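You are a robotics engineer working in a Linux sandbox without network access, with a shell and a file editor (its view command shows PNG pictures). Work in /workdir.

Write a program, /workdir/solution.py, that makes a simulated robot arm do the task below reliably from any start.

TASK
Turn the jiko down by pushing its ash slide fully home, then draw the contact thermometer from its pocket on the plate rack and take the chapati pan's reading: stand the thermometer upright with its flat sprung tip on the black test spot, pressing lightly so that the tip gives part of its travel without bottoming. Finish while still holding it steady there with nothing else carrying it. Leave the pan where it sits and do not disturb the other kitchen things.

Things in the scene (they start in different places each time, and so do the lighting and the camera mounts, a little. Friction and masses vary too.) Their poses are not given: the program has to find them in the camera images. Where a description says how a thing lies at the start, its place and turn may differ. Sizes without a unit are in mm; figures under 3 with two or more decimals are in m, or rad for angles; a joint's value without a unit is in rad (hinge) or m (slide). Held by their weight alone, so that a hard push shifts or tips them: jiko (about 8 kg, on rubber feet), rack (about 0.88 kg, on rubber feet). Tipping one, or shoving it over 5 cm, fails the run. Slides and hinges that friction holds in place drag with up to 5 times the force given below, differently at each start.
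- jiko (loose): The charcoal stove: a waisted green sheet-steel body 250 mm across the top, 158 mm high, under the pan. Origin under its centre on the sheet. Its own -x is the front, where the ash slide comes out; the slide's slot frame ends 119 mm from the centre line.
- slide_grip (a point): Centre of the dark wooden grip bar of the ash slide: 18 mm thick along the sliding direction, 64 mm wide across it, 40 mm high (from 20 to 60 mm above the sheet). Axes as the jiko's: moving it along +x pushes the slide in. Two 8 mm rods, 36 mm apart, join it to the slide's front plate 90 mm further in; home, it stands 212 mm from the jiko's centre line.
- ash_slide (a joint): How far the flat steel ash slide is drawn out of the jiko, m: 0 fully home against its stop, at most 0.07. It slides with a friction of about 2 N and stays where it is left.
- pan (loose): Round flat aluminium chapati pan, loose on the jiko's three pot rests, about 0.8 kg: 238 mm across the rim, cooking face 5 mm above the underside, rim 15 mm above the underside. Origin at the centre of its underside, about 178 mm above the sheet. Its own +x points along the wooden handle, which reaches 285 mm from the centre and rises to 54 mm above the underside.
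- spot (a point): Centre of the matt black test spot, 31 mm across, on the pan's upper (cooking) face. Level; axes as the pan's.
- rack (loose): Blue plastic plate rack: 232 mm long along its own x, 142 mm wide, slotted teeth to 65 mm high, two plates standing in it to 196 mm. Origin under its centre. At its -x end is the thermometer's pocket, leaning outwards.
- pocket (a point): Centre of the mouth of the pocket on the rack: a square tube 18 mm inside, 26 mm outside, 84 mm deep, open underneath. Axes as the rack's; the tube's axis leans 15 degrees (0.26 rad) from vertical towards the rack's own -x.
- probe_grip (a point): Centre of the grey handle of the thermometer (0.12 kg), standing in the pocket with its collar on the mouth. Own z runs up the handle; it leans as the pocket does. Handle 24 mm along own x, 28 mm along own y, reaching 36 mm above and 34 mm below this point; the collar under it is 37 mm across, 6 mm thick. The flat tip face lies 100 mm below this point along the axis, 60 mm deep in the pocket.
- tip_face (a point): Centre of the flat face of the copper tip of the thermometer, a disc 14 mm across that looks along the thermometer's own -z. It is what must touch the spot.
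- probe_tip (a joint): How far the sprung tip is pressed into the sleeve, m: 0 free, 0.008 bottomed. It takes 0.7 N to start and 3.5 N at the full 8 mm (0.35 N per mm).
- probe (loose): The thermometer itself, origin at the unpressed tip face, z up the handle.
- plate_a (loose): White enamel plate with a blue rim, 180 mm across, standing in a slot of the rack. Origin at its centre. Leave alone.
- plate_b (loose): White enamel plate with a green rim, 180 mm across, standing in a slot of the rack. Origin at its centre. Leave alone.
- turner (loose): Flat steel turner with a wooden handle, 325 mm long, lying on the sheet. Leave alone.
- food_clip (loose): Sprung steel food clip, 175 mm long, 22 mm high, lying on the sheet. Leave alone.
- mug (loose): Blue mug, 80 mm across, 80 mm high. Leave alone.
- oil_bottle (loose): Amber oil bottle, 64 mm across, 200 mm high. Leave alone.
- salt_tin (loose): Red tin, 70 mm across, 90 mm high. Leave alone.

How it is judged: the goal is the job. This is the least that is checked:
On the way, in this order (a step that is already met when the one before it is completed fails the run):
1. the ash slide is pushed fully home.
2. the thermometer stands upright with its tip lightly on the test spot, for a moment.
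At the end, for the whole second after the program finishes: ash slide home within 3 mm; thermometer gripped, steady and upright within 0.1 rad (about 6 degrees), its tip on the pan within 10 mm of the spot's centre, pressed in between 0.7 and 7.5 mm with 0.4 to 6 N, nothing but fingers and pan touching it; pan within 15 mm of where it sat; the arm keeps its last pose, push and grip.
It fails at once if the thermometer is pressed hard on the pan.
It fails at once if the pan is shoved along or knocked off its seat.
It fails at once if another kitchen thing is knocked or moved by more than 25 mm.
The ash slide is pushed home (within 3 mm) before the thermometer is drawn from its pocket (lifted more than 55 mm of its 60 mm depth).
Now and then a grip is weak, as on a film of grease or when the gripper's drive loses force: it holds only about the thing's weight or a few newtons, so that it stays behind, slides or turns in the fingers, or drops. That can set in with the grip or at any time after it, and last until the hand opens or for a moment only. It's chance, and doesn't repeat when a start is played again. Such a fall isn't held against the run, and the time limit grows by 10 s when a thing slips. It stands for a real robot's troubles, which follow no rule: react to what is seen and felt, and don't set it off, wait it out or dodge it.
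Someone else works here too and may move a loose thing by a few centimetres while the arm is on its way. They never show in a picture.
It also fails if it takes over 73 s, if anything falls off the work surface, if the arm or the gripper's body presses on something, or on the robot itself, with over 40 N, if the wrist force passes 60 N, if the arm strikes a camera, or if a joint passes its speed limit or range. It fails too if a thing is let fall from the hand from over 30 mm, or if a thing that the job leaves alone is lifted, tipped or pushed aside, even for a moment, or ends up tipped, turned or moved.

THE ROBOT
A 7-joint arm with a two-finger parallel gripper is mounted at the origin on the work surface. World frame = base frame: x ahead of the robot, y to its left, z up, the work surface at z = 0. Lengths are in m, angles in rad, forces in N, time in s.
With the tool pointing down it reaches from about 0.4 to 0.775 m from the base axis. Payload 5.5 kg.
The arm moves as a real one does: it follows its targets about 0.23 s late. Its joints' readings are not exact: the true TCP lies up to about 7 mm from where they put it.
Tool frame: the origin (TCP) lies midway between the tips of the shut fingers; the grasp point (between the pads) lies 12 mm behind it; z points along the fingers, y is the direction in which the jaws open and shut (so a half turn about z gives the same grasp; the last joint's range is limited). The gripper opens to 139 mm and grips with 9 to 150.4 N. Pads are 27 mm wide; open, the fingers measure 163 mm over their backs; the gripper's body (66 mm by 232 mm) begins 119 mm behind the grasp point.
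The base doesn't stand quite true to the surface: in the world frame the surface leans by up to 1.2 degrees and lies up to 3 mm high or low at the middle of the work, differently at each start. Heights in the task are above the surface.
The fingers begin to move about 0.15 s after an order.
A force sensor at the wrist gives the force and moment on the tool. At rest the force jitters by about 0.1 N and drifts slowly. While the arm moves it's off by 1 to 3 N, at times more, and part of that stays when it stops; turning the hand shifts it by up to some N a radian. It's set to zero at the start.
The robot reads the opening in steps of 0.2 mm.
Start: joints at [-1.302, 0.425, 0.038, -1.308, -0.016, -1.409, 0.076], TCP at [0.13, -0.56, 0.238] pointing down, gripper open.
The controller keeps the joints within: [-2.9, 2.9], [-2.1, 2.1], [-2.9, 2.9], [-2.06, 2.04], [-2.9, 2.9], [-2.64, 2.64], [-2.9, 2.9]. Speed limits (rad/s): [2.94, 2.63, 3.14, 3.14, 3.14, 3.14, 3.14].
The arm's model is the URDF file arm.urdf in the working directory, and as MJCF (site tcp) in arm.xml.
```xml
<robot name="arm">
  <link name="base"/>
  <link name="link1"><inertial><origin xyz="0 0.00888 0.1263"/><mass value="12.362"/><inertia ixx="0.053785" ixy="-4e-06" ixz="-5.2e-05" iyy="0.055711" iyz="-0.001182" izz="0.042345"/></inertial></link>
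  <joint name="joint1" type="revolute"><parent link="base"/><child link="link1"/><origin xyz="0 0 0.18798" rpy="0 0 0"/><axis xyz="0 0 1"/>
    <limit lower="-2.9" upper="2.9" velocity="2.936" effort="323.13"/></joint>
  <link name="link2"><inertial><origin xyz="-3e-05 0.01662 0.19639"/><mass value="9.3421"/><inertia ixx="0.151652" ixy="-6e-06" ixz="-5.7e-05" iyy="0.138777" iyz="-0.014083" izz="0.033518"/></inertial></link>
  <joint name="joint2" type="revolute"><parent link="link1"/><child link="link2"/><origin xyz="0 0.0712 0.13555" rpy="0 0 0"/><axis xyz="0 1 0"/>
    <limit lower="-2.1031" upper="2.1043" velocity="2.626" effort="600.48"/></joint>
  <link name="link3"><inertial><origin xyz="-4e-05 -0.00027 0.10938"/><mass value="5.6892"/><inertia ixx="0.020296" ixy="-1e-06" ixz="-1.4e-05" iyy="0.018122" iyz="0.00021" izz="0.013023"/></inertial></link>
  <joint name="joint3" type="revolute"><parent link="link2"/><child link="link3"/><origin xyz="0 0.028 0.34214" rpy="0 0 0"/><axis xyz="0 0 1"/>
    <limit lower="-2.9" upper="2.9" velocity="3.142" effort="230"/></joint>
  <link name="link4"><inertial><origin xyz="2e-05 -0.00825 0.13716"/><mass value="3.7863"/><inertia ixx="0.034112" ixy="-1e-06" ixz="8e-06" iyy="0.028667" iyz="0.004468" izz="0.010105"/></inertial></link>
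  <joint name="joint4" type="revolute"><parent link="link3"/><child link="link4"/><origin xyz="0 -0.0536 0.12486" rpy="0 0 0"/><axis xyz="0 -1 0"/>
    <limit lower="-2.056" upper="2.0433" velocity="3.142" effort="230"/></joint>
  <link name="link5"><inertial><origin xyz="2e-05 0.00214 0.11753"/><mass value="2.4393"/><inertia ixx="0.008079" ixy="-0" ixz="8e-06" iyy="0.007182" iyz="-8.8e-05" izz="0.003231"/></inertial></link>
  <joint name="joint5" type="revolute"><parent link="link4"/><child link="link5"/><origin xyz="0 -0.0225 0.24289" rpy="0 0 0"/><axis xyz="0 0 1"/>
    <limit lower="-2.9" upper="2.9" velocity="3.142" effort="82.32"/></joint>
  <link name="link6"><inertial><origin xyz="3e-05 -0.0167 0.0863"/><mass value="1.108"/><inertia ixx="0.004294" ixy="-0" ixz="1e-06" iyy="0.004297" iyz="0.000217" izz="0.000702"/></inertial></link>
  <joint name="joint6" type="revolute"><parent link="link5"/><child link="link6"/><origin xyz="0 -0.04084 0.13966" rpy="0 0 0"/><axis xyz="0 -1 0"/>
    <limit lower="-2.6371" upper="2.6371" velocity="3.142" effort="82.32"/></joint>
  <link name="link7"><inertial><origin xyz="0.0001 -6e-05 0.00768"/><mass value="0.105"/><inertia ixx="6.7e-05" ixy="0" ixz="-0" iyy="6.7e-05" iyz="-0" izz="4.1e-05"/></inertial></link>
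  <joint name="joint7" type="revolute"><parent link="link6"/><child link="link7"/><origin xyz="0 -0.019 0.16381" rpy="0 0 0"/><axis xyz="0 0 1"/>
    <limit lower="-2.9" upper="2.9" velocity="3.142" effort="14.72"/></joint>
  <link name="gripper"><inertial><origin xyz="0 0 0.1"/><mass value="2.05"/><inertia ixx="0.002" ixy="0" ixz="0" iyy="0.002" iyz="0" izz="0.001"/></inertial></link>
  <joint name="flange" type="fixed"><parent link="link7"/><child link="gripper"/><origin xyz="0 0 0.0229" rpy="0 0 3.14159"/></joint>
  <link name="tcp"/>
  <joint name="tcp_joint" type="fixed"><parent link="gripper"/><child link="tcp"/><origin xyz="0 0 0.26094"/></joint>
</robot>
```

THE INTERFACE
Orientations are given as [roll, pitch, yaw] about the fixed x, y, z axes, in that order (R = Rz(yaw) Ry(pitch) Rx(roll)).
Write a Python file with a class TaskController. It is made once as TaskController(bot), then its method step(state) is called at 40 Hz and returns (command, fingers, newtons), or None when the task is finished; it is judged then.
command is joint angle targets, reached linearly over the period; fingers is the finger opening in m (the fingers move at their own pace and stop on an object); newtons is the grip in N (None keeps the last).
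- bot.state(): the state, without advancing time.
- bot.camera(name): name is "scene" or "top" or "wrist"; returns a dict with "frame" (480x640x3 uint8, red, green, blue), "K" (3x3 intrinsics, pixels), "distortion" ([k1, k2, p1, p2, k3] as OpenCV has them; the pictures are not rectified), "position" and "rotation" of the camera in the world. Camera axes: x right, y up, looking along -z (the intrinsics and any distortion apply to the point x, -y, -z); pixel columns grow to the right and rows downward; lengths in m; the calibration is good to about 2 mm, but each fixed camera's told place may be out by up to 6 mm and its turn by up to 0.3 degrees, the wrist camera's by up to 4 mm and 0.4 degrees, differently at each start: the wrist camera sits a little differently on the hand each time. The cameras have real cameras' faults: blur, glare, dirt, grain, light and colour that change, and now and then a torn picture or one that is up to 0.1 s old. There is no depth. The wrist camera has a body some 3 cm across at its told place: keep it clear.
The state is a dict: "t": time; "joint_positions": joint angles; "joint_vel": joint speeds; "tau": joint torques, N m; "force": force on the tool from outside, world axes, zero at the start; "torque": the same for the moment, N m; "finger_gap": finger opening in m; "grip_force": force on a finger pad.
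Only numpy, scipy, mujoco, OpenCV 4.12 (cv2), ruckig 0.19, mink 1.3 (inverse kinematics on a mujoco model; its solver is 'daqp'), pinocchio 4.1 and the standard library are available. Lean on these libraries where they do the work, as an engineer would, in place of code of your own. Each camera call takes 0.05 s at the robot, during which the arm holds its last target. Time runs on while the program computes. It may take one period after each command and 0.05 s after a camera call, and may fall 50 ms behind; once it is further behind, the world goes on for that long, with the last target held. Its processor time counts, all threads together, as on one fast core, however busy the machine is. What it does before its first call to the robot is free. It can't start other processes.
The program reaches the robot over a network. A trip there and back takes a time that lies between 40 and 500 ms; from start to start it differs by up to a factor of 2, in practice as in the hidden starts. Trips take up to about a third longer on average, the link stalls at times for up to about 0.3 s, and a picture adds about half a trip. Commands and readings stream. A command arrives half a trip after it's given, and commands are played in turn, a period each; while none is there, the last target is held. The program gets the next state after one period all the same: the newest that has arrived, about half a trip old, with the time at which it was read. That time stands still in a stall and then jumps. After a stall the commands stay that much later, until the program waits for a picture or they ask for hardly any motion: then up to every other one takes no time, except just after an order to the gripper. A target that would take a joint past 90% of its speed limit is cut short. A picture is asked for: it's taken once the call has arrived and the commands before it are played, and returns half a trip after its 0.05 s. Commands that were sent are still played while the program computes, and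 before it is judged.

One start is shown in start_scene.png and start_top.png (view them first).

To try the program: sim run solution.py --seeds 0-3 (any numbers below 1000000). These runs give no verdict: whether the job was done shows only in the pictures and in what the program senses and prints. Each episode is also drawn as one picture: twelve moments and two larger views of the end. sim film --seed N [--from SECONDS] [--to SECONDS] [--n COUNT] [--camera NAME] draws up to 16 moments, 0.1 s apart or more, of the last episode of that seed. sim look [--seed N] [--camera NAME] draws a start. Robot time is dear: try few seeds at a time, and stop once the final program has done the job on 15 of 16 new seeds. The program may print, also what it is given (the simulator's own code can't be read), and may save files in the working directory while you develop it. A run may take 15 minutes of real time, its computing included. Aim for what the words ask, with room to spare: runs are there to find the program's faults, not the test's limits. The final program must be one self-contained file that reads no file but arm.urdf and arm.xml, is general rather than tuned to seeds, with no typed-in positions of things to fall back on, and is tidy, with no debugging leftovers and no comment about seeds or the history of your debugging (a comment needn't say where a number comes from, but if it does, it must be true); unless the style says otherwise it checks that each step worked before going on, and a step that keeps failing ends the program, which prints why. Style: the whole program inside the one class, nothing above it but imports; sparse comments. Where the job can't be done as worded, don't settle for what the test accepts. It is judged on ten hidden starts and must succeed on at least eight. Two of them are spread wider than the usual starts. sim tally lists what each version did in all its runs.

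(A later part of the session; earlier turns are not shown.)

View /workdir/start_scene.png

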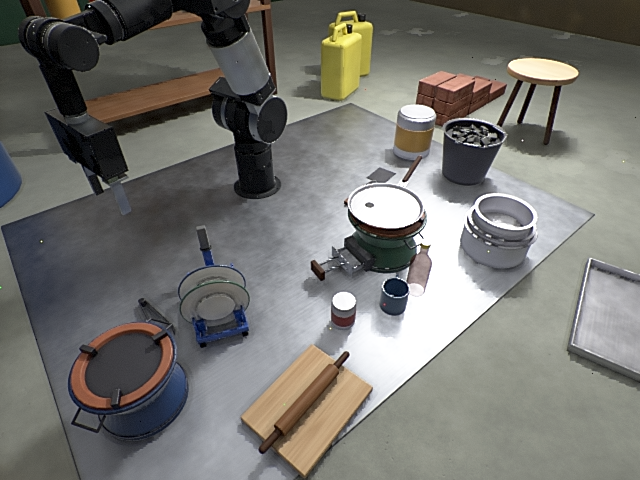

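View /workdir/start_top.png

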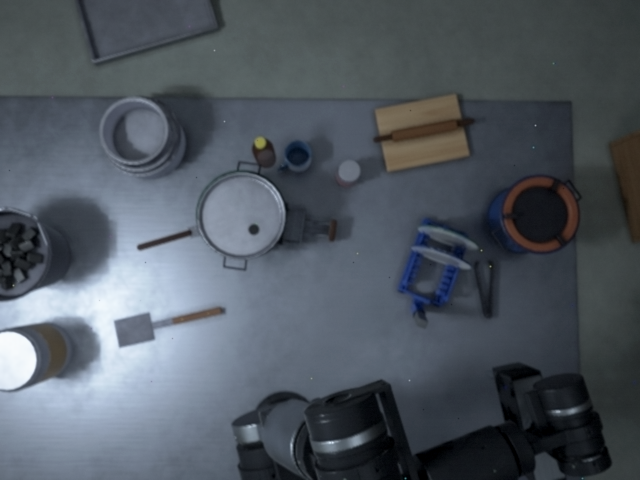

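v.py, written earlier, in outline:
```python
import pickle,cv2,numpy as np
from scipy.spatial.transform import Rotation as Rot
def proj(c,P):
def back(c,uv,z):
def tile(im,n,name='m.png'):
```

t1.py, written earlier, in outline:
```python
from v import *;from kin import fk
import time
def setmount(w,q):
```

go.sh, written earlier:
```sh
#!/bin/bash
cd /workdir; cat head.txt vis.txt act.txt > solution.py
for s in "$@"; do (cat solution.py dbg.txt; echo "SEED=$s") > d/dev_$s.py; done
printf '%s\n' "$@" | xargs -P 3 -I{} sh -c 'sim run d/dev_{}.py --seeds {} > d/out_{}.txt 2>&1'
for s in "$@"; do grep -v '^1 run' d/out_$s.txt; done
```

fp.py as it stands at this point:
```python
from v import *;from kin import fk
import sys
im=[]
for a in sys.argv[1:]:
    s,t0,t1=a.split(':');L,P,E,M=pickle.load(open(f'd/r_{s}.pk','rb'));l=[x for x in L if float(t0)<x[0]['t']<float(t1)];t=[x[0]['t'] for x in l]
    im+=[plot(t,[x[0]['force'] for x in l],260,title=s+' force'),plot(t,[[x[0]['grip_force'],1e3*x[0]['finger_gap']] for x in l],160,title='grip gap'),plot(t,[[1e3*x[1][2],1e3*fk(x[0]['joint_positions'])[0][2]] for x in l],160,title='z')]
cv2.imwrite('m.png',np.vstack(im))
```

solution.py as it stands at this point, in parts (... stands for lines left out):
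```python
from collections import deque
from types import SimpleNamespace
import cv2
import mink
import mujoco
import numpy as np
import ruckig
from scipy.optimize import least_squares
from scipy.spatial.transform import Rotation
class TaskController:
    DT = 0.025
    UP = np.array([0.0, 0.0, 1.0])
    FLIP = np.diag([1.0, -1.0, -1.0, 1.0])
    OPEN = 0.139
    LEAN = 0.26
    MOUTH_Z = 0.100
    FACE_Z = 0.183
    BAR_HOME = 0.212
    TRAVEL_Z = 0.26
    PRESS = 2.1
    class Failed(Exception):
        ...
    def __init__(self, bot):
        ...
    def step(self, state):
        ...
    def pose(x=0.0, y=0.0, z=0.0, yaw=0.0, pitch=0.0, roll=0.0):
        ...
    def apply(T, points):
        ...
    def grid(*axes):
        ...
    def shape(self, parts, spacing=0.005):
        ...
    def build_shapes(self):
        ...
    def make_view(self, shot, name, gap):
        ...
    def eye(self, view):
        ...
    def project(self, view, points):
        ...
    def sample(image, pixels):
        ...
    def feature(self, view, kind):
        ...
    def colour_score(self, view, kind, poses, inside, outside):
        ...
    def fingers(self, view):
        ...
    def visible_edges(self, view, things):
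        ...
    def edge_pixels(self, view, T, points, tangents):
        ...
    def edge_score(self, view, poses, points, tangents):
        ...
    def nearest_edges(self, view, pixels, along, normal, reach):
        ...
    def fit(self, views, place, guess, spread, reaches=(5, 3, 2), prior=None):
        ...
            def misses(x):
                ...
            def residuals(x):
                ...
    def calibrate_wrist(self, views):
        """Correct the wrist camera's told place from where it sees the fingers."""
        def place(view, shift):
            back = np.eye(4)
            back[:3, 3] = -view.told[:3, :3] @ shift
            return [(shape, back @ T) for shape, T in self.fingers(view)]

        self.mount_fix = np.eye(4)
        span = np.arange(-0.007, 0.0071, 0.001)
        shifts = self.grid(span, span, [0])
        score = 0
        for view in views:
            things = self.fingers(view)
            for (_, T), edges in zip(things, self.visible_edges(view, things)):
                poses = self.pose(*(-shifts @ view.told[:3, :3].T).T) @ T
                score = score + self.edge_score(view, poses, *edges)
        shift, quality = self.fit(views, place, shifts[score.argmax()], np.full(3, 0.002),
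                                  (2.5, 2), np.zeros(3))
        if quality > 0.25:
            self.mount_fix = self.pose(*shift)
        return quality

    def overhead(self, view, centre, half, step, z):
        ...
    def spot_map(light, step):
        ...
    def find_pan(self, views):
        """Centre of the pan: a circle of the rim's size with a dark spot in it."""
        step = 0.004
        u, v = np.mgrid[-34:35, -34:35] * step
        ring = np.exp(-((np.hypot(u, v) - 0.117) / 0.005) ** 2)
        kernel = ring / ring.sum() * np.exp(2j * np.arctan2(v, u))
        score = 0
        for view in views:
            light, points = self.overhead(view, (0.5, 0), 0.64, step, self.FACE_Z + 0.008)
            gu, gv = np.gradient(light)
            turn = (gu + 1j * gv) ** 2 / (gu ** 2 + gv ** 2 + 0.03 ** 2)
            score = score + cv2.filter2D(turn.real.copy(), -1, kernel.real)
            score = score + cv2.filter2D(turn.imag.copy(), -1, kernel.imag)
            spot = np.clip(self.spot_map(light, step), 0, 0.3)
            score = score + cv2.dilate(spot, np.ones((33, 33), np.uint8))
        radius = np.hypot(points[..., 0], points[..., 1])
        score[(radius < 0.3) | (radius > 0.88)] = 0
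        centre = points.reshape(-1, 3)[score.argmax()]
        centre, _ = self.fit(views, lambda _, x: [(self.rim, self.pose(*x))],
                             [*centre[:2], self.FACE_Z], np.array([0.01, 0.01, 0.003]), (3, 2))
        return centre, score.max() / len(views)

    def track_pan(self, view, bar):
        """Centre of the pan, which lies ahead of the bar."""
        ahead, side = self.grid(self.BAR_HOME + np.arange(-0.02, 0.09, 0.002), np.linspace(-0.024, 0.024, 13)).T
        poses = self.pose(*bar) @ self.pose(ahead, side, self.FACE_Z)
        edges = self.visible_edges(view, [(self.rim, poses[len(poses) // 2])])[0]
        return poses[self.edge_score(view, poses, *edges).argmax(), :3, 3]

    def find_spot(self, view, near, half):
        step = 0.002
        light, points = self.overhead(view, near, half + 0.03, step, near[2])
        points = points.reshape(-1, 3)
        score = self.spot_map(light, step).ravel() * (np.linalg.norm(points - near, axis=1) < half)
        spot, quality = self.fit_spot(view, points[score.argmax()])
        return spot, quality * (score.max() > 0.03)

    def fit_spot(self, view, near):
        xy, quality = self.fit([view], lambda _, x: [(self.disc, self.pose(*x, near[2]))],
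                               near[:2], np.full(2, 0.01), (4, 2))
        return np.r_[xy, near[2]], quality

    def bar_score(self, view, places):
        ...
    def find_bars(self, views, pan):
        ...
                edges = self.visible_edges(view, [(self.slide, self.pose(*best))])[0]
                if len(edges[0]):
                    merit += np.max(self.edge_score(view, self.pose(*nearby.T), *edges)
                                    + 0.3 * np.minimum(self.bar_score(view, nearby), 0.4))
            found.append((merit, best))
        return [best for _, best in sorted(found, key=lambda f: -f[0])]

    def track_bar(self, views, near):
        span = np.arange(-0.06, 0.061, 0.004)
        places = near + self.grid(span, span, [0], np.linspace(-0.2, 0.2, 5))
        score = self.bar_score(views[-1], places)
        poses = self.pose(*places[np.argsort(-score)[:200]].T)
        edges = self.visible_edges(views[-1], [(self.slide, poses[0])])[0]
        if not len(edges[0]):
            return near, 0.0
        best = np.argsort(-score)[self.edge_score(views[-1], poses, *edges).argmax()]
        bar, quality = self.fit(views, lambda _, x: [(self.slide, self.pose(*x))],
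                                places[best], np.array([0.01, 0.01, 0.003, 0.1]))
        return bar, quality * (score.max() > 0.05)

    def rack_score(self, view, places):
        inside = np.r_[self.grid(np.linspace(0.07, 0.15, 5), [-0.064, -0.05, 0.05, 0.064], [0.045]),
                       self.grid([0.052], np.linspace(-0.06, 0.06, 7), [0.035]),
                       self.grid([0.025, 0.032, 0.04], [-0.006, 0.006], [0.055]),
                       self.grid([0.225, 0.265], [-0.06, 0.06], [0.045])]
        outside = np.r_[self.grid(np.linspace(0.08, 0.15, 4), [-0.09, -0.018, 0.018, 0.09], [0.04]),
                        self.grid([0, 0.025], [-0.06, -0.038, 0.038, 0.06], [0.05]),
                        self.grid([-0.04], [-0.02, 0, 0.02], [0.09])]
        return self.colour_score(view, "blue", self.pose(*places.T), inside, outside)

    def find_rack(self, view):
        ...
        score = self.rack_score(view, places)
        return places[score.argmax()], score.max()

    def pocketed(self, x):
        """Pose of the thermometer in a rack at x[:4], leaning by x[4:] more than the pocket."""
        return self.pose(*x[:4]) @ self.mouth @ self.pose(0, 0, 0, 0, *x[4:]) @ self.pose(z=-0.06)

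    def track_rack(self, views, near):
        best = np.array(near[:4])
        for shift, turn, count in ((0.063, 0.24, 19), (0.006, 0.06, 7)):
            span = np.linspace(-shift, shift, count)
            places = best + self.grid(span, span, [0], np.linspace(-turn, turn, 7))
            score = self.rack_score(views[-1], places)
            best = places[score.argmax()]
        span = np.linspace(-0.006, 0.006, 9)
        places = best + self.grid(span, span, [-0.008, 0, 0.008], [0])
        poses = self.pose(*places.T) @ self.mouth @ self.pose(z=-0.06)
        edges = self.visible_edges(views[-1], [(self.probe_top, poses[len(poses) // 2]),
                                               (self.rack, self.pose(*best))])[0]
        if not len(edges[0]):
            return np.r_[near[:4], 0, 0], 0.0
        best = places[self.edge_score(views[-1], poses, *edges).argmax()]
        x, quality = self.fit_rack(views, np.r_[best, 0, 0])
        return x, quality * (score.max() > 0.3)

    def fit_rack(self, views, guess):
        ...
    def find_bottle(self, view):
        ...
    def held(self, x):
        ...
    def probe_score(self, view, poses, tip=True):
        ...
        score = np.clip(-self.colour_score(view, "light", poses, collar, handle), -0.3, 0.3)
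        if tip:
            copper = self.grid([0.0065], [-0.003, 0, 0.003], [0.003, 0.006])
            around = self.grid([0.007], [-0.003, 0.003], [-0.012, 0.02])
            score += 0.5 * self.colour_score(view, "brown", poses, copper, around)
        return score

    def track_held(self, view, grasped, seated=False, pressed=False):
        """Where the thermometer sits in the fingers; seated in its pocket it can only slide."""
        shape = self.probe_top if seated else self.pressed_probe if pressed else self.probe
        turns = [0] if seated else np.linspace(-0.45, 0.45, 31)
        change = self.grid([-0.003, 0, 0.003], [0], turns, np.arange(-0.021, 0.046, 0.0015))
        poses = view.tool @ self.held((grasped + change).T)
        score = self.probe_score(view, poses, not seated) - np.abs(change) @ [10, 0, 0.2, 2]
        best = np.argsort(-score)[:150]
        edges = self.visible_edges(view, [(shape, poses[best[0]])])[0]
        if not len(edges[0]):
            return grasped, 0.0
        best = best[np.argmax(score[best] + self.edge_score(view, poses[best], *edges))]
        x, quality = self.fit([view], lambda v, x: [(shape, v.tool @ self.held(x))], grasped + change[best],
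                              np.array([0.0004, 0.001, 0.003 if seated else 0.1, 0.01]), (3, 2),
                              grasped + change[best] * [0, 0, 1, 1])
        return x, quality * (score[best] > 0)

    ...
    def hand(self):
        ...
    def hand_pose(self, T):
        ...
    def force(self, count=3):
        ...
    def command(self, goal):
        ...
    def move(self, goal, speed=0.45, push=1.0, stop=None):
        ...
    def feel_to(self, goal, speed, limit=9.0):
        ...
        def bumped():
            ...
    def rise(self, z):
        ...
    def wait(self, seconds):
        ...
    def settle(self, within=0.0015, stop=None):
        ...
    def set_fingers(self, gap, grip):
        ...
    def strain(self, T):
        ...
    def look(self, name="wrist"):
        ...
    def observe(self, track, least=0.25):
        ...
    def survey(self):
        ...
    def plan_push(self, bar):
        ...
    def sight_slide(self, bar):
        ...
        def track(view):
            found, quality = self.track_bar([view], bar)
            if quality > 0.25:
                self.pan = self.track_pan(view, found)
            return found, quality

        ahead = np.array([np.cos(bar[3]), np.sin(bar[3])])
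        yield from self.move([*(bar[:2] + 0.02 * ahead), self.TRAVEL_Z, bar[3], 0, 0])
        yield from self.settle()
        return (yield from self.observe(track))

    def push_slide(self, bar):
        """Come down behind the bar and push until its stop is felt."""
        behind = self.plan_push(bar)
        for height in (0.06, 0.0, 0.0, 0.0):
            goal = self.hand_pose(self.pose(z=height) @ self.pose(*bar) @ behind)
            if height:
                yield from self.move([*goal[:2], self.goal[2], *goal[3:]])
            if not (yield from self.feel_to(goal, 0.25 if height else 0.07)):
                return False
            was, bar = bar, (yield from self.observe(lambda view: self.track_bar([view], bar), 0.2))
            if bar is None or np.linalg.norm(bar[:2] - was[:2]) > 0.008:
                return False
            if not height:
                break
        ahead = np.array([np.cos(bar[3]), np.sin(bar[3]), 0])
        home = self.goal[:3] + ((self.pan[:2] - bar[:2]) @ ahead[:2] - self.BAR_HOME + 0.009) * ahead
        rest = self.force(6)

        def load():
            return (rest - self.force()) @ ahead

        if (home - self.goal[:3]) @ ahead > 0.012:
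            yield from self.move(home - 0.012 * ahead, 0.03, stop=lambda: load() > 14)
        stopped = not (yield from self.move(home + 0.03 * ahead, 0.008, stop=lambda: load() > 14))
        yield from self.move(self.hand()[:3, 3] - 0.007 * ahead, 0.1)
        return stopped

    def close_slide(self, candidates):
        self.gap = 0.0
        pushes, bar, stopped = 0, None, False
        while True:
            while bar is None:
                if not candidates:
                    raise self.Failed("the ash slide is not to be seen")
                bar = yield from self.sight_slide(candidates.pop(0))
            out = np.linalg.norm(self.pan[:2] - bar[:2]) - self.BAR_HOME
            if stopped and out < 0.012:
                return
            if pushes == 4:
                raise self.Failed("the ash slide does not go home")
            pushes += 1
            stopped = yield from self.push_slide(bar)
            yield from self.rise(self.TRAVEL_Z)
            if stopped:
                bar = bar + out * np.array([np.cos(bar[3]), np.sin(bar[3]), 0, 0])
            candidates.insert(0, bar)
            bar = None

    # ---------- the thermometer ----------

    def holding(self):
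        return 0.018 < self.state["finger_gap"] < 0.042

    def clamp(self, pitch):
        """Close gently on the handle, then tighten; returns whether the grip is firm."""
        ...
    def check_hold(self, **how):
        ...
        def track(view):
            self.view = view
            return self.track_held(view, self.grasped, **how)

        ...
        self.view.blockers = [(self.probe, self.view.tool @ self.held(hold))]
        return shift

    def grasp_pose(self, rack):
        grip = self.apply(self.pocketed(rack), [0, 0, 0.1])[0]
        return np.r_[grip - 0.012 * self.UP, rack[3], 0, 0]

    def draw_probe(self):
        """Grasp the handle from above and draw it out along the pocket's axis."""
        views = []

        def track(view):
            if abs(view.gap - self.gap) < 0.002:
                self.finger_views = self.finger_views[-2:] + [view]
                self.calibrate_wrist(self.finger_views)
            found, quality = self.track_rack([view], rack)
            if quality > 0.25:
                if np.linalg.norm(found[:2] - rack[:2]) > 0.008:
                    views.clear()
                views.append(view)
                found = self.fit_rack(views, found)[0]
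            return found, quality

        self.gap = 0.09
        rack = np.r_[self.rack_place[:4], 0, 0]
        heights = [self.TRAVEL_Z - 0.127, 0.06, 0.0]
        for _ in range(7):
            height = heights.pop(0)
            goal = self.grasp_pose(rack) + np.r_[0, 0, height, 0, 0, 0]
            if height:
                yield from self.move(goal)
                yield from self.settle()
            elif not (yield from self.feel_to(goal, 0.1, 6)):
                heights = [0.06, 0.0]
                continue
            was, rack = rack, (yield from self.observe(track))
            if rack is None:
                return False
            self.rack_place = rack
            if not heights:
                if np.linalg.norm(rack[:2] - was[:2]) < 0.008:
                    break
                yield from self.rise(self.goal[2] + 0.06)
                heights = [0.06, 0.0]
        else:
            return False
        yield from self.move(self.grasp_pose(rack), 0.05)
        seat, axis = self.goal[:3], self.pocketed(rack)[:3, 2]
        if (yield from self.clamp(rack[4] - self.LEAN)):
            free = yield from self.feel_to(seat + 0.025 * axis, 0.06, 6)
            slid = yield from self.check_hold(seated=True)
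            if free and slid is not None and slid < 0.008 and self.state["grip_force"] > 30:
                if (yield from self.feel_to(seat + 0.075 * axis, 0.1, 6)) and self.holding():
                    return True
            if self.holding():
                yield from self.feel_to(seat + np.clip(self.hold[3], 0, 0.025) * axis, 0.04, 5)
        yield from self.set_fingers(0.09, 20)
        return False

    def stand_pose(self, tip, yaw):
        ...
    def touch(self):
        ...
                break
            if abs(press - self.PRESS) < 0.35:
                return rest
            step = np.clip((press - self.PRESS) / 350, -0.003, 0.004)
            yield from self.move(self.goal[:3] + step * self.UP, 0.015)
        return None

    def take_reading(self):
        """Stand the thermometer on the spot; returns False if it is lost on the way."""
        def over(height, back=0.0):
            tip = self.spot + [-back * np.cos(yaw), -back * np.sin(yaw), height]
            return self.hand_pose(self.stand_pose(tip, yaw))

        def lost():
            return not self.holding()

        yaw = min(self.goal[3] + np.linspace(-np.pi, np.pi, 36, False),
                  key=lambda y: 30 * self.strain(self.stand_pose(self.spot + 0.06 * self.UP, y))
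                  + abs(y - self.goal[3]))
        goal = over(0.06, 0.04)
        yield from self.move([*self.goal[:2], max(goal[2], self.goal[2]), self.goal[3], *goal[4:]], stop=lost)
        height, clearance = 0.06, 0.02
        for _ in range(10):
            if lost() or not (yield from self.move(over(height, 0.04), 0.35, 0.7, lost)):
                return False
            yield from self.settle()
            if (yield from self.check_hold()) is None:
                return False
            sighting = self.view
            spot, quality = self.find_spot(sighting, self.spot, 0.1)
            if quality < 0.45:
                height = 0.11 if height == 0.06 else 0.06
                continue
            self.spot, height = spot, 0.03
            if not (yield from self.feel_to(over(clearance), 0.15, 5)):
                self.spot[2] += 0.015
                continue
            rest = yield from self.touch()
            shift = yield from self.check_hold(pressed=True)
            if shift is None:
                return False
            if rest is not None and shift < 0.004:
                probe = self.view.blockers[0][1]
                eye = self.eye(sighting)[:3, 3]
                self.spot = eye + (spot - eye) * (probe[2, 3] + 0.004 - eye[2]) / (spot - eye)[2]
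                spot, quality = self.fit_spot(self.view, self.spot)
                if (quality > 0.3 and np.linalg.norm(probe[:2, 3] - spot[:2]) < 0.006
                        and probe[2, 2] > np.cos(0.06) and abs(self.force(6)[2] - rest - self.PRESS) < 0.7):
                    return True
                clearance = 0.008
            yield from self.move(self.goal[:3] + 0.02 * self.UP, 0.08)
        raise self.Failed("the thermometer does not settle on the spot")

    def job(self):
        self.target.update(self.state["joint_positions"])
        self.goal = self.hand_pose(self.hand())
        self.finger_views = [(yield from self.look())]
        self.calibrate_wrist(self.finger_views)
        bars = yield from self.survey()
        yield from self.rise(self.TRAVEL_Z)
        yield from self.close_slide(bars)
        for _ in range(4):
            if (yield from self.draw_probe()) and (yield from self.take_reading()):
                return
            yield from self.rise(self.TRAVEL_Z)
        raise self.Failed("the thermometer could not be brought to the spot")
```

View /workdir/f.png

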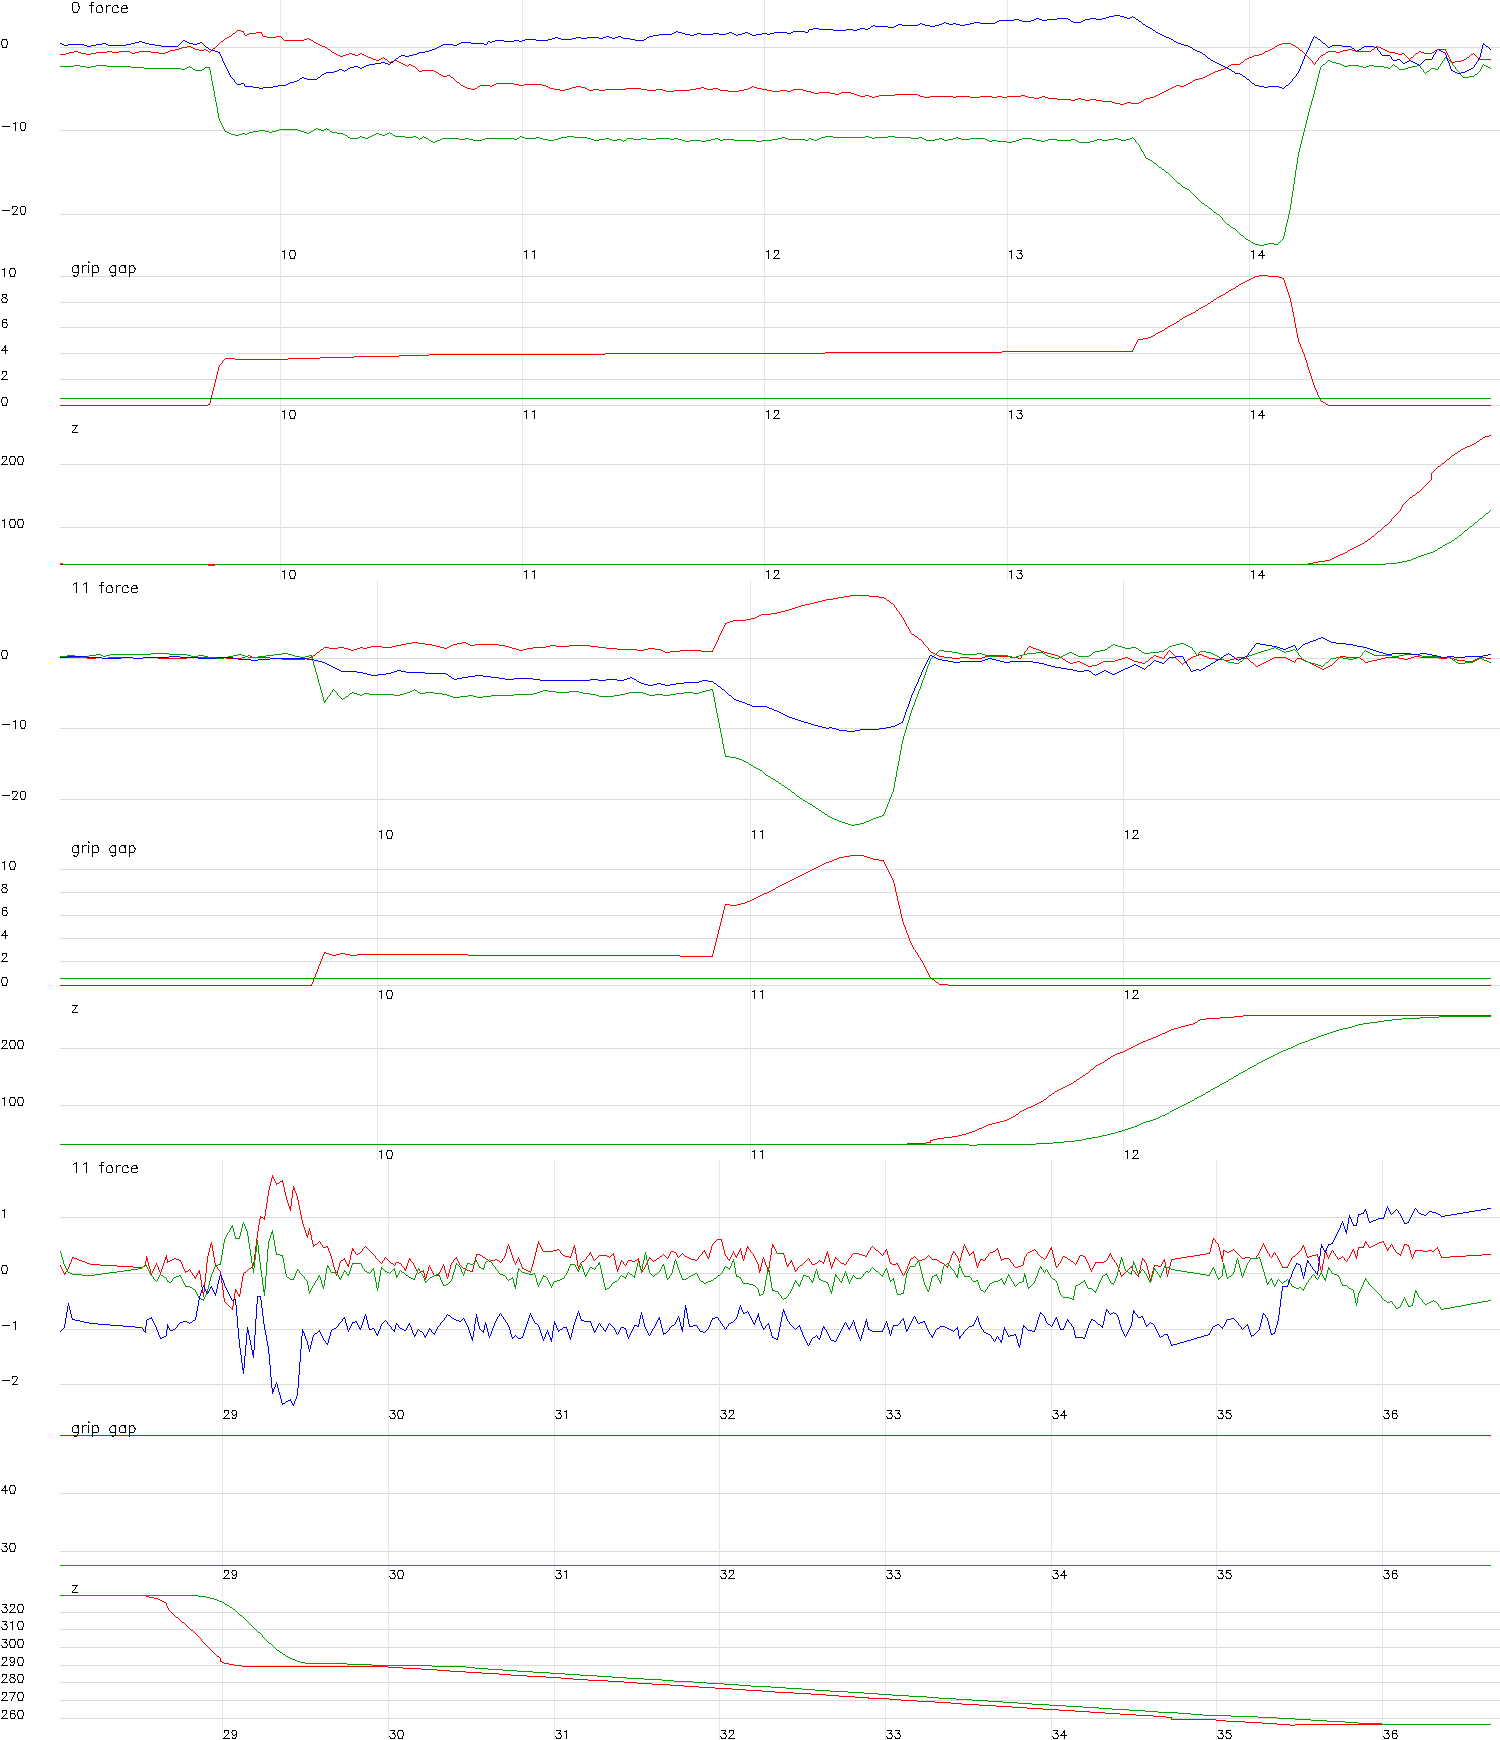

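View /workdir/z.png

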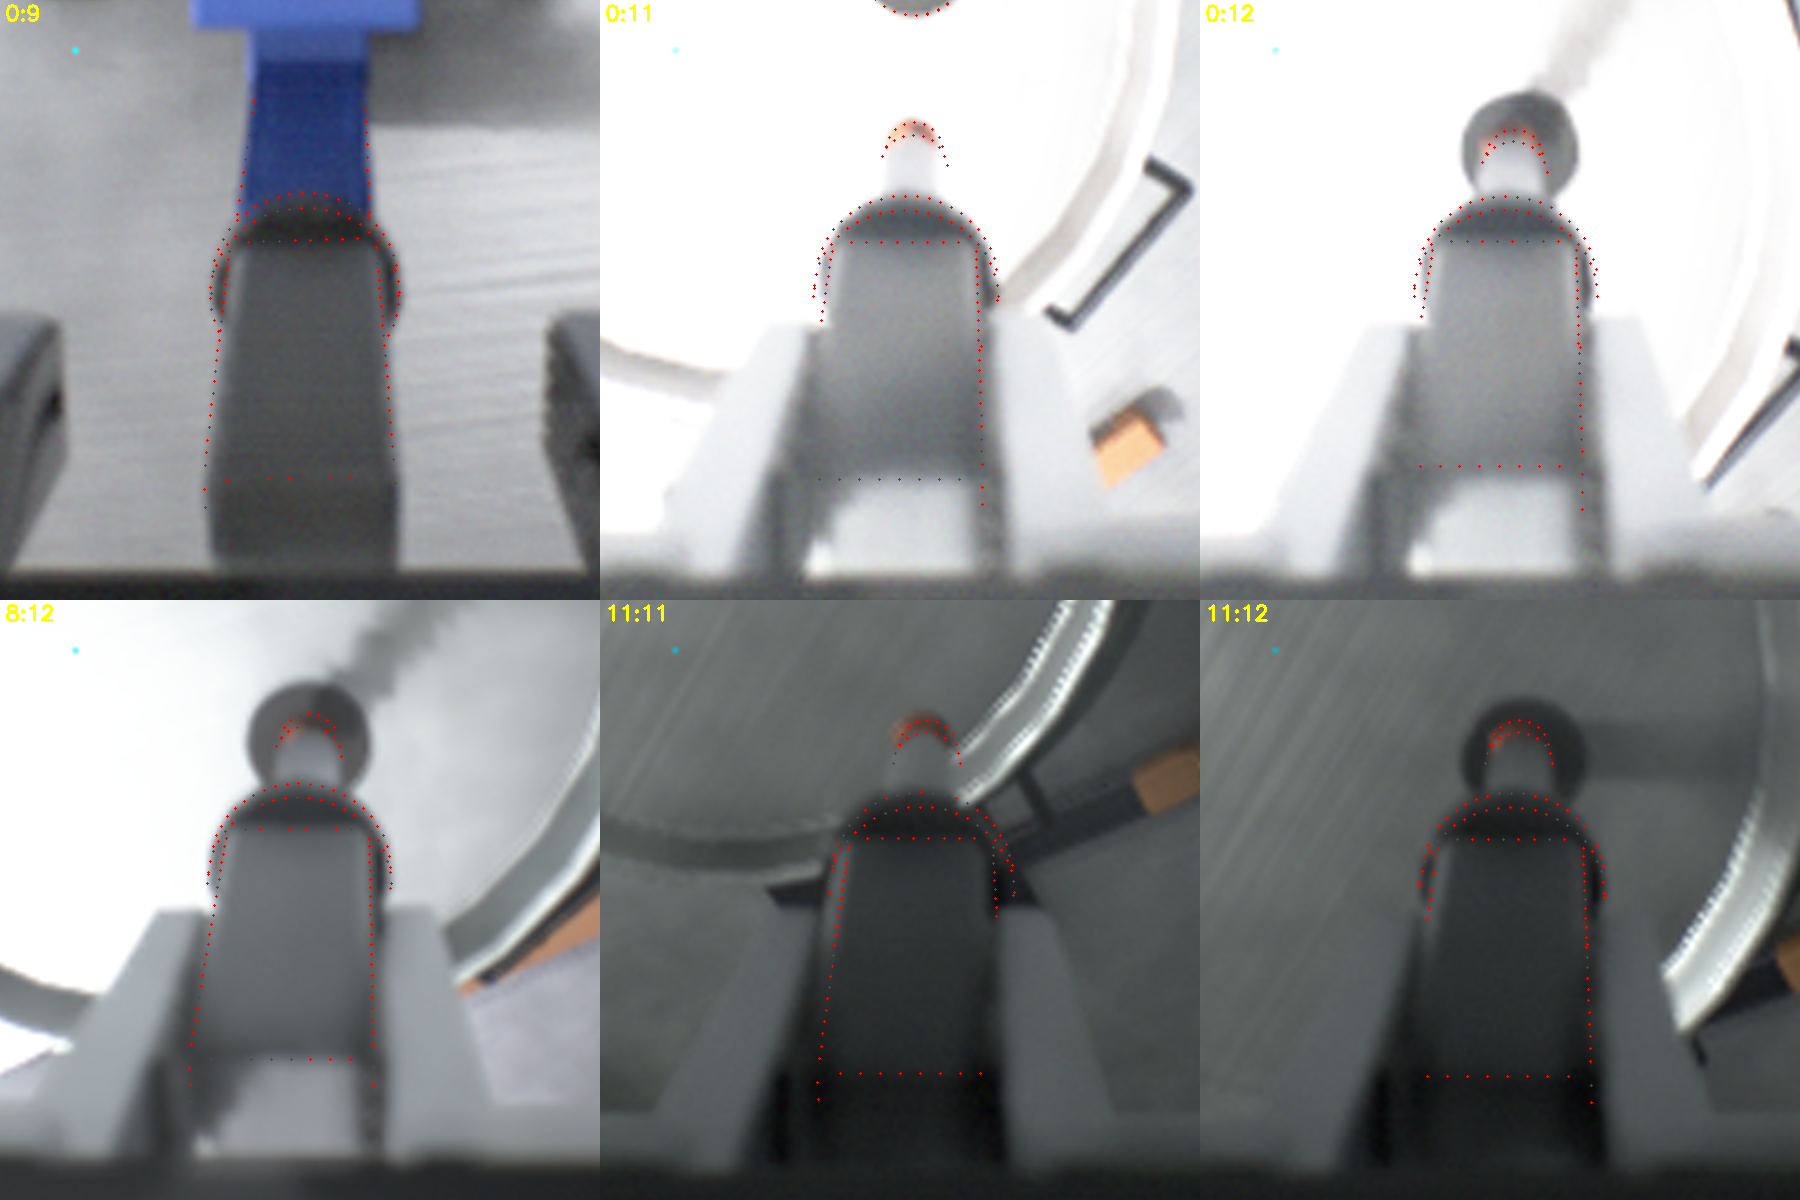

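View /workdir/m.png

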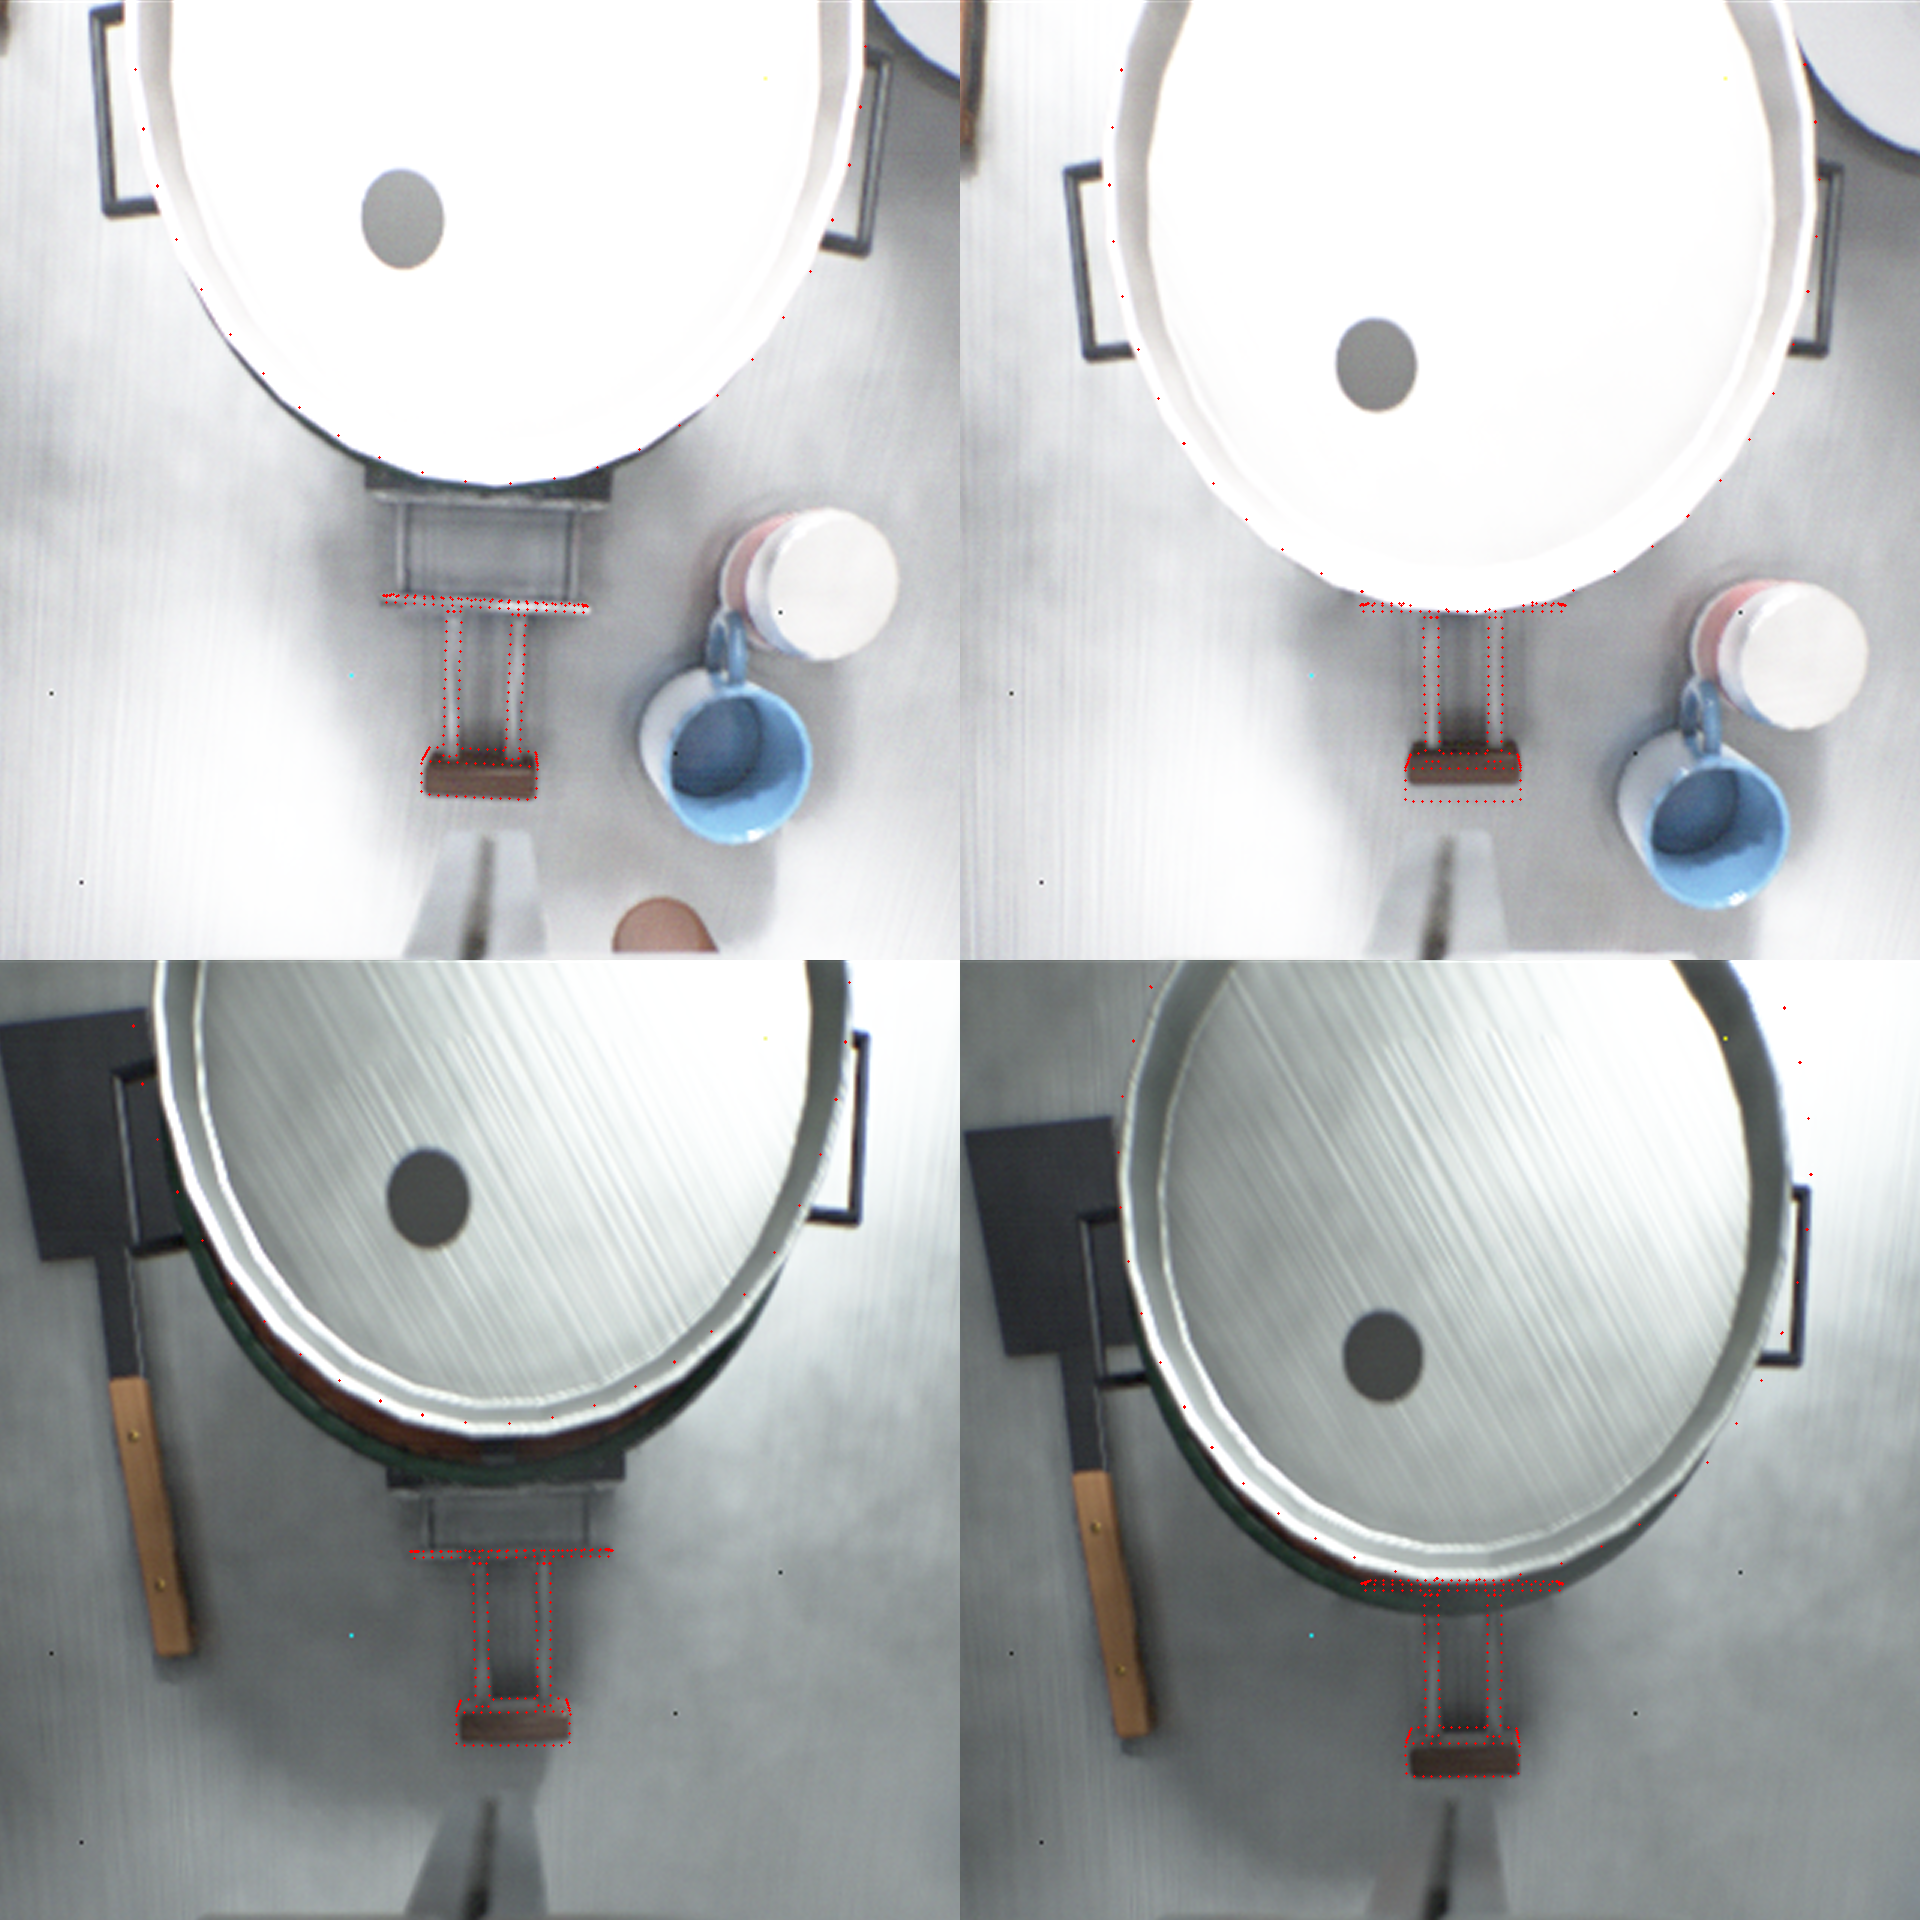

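```bash
cd /workdir; python3 - <<'E'
s=open('act.txt').read()
a=s.index("    def push_slide");b=s.index("    # ---------- the thermometer")
s=s[:a]+'''    def push_slide(self, bar):
        """Come down behind the bar and push; True if a hard stop is felt where home should be."""
        behind = self.plan_push(bar)
        for height, speed in ((0.055, 0.3), (0.0, 0.08)):
            goal = self.hand_pose(self.pose(z=height) @ self.pose(*bar) @ behind)
            if height:
                yield from self.move([*goal[:2], self.goal[2], *goal[3:]])
            if not (yield from self.feel_to(goal, speed)):
                return False
            was, bar = bar, (yield from self.observe(lambda view: self.track_bar(view, bar), 0.2))
            if bar is None or np.linalg.norm(bar[:2] - was[:2]) > 0.012:
                return False
        self.sheet_z = np.clip(bar[2], -0.01, 0.01)
        ahead = np.array([np.cos(bar[3]), np.sin(bar[3]), 0])
        home = self.goal[:3] + ((self.pan[:2] - bar[:2]) @ ahead[:2] - self.BAR_HOME + 0.007) * ahead
        rest = self.force(6)
        loads = []

        def blocked():
            loads.append((rest - self.force()) @ ahead)
            return loads[-1] > 14

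        if (home - self.goal[:3]) @ ahead > 0.022:
            yield from self.move(home - 0.022 * ahead, 0.035, stop=blocked)
        yield from self.move(home + 0.03 * ahead, 0.011, stop=blocked)
        end = self.hand()[:3, 3]
        self.command(np.r_[end, self.goal[3:]])
        yield from self.move(end - 0.008 * ahead, 0.1)
        for _ in range(8):
            blocked()
            yield from self.wait(0.02)
        return max(loads) > 16.5 and abs((end - home) @ ahead) < 0.022

    def close_slide(self, candidates):
        self.gap = 0.0
        for _ in range(4):
            bar = None
            while bar is None:
                if not candidates:
                    raise self.Failed("the ash slide is not to be seen")
                bar = yield from self.sight_slide(candidates.pop(0))
            home = yield from self.push_slide(bar)
            yield from self.rise(self.TRAVEL_Z)
            if home:
                return
            candidates.insert(0, bar)
        raise self.Failed("the ash slide does not go home")

'''+s[b:]
s=s.replace("self.track_bar([view], bar)","self.track_bar(view, bar)")
s=s.replace("        yield from self.close_slide(bars)\n","        yield from self.close_slide(bars)\n        self.spot[2] += self.sheet_z\n")
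s=s.replace("height, clearance = 0.06, 0.02","height, clearance = 0.06, 0.016")
open('act.txt','w').write(s)
s=open('vis.txt').read()
a=s.index("    def track_bar");b=s.index("    def rack_score")
t=s[a:b].replace("self, views, near","self, view, near").replace("views[-1]","view").replace("self.fit(views","self.fit([view]")
s=s[:a]+t+s[b:]
open('vis.txt','w').write(s)
E
cat > sm.py <<'E'
from v import *
import sys
for s in sys.argv[1:]:
    L,P,E,M=pickle.load(open(f'd/r_{s}.pk','rb'));g=lambda n:[e[3] for e in E if e[1]==n]
    f=lambda x:' '.join(f'{v:.2f}' for v in x)
    tr=[e for e in E if e[1]=='take_reading']
    print(s,f"t={L[-1][0]['t']:.1f}",'push',[bool(x) for x in g('push_slide')],'clamp',[bool(x) for x in g('clamp')],'draw',g('draw_probe'),'touch',len(g('touch')),'read',g('take_reading'),'pick',g('pick_up'),'bumps',g('feel_to').count(False))
    print('    bar',f([x[1] for x in g('track_bar')]),'rack',f([x[1] for x in g('track_rack')]),'held',f([x[1] for x in g('track_held')]),'spot',f([x[1] for x in g('fit_spot')]),'barz %.4f'%g('track_bar')[-1][0][2])
    if g('take_reading') and g('take_reading')[-1]:
        from t1 import C
        C.mount=M;i=[e[2] for e in E if e[1]=='track_held'][-1];v=C.make_view(P[i][2],'wrist',0);h=g('track_held')[-1][0];T=v.tool@C.held(h);sp=g('fit_spot')[-1][0]
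        print('    hold',h,'off mm %.1f'%(1e3*np.linalg.norm(T[:2,3]-sp[:2])),'tilt %.3f'%np.arccos(min(1,T[2,2])),'dz %.4f'%(sp[2]-.183),'F %.2f'%(np.mean([l[0]['force'][2] for l in L[-8:]])-g('touch')[-1]),'grip',L[-1][0]['grip_force'])
E
./go.sh 1 2 3 4 5 6 | grep -v drawn; python3 sm.py 1 2 3 4 5 6
```

```text
seed 1: ran (35.63 s, 0.28 s of it while the program computed)
  peaks (forces smoothed over 0.04 s; joint_speed as a share of its limit): {'wrist_N': 28.34, 'joint_speed': 0.43}
seed 2: ran (37.01 s, 0.25 s of it while the program computed)
  peaks (forces smoothed over 0.04 s; joint_speed as a share of its limit): {'wrist_N': 27.77, 'joint_speed': 0.38}
seed 3: ran (45.4 s, 0.52 s of it while the program computed)
  peaks (forces smoothed over 0.04 s; joint_speed as a share of its limit): {'wrist_N': 25.22, 'joint_speed': 0.39}
seed 4: ran (61.95 s, 0.36 s of it while the program computed)
  peaks (forces smoothed over 0.04 s; joint_speed as a share of its limit): {'wrist_N': 27.04, 'joint_speed': 0.44}
seed 5: ran (34.7 s, 0.37 s of it while the program computed)
  peaks (forces smoothed over 0.04 s; joint_speed as a share of its limit): {'wrist_N': 23.23, 'joint_speed': 0.46}
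seed 6: ran (36.79 s, 0.28 s of it while the program computed)
  peaks (forces smoothed over 0.04 s; joint_speed as a share of its limit): {'wrist_N': 30.96, 'joint_speed': 0.47}
1 t=33.8 push [True] clamp [True] draw [True] touch 1 read [True] pick [] bumps 0
    bar 0.52 0.62 0.61 rack 0.87 0.84 0.82 held 0.64 0.65 0.66 spot 0.77 0.99 0.99 barz -0.0035
    hold [ 0.      0.001  -0.2602 -0.0001] off mm 1.3 tilt 0.002 dz -0.0016 F 2.21 grip 49.96362805366516
2 t=35.1 push [True] clamp [True] draw [True] touch 1 read [True] pick [] bumps 0
    bar 0.65 0.40 0.40 rack 0.74 0.56 0.81 held 0.52 0.57 0.59 spot 0.73 0.98 0.98 barz 0.0029
    hold [ 0.      0.0005 -0.2443 -0.0016] off mm 1.4 tilt 0.019 dz 0.0018 F 2.10 grip 49.94399607181549
3 t=43.4 push [True] clamp [True, True] draw [False, True] touch 1 read [True] pick [] bumps 1
    bar 0.51 0.61 0.51 rack 0.48 0.73 0.73 0.52 0.75 0.81 held 0.60 0.62 0.55 0.54 spot 0.75 0.99 0.99 barz -0.0055
    hold [-0.      0.0004 -0.2757 -0.0012] off mm 2.6 tilt 0.006 dz 0.0001 F 1.93 grip 49.90800545955608
4 t=60.1 push [False, False, False, True] clamp [True] draw [True] touch 1 read [True] pick [] bumps 0
    bar 0.49 0.70 0.61 0.64 0.59 0.60 0.54 0.70 0.61 0.59 0.49 0.57 rack 0.87 0.81 0.71 held 0.54 0.46 0.49 spot 0.61 0.70 0.98 barz -0.0018
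    hold [ 0.      0.0005 -0.2648 -0.0032] off mm 2.1 tilt 0.007 dz -0.0090 F 2.19 grip 49.97957646846771
5 t=32.9 push [True] clamp [True] draw [True] touch 1 read [True] pick [] bumps 0
    bar 0.64 0.55 0.55 rack 0.54 0.45 0.63 held 0.57 0.57 0.60 spot 0.97 0.99 0.98 barz -0.0037
    hold [-0.      0.0006 -0.2306  0.0006] off mm 2.7 tilt 0.017 dz 0.0008 F 2.29 grip 49.74945902824402
6 t=34.8 push [True] clamp [True] draw [True] touch 1 read [True] pick [] bumps 0
    bar 0.51 0.61 0.50 rack 0.43 0.75 0.78 held 0.51 0.48 0.43 spot 0.64 0.93 0.96 barz 0.0018
    hold [-0.     -0.0001 -0.2564 -0.0009] off mm 0.9 tilt 0.003 dz 0.0039 F 2.14 grip 49.943631291389465
```

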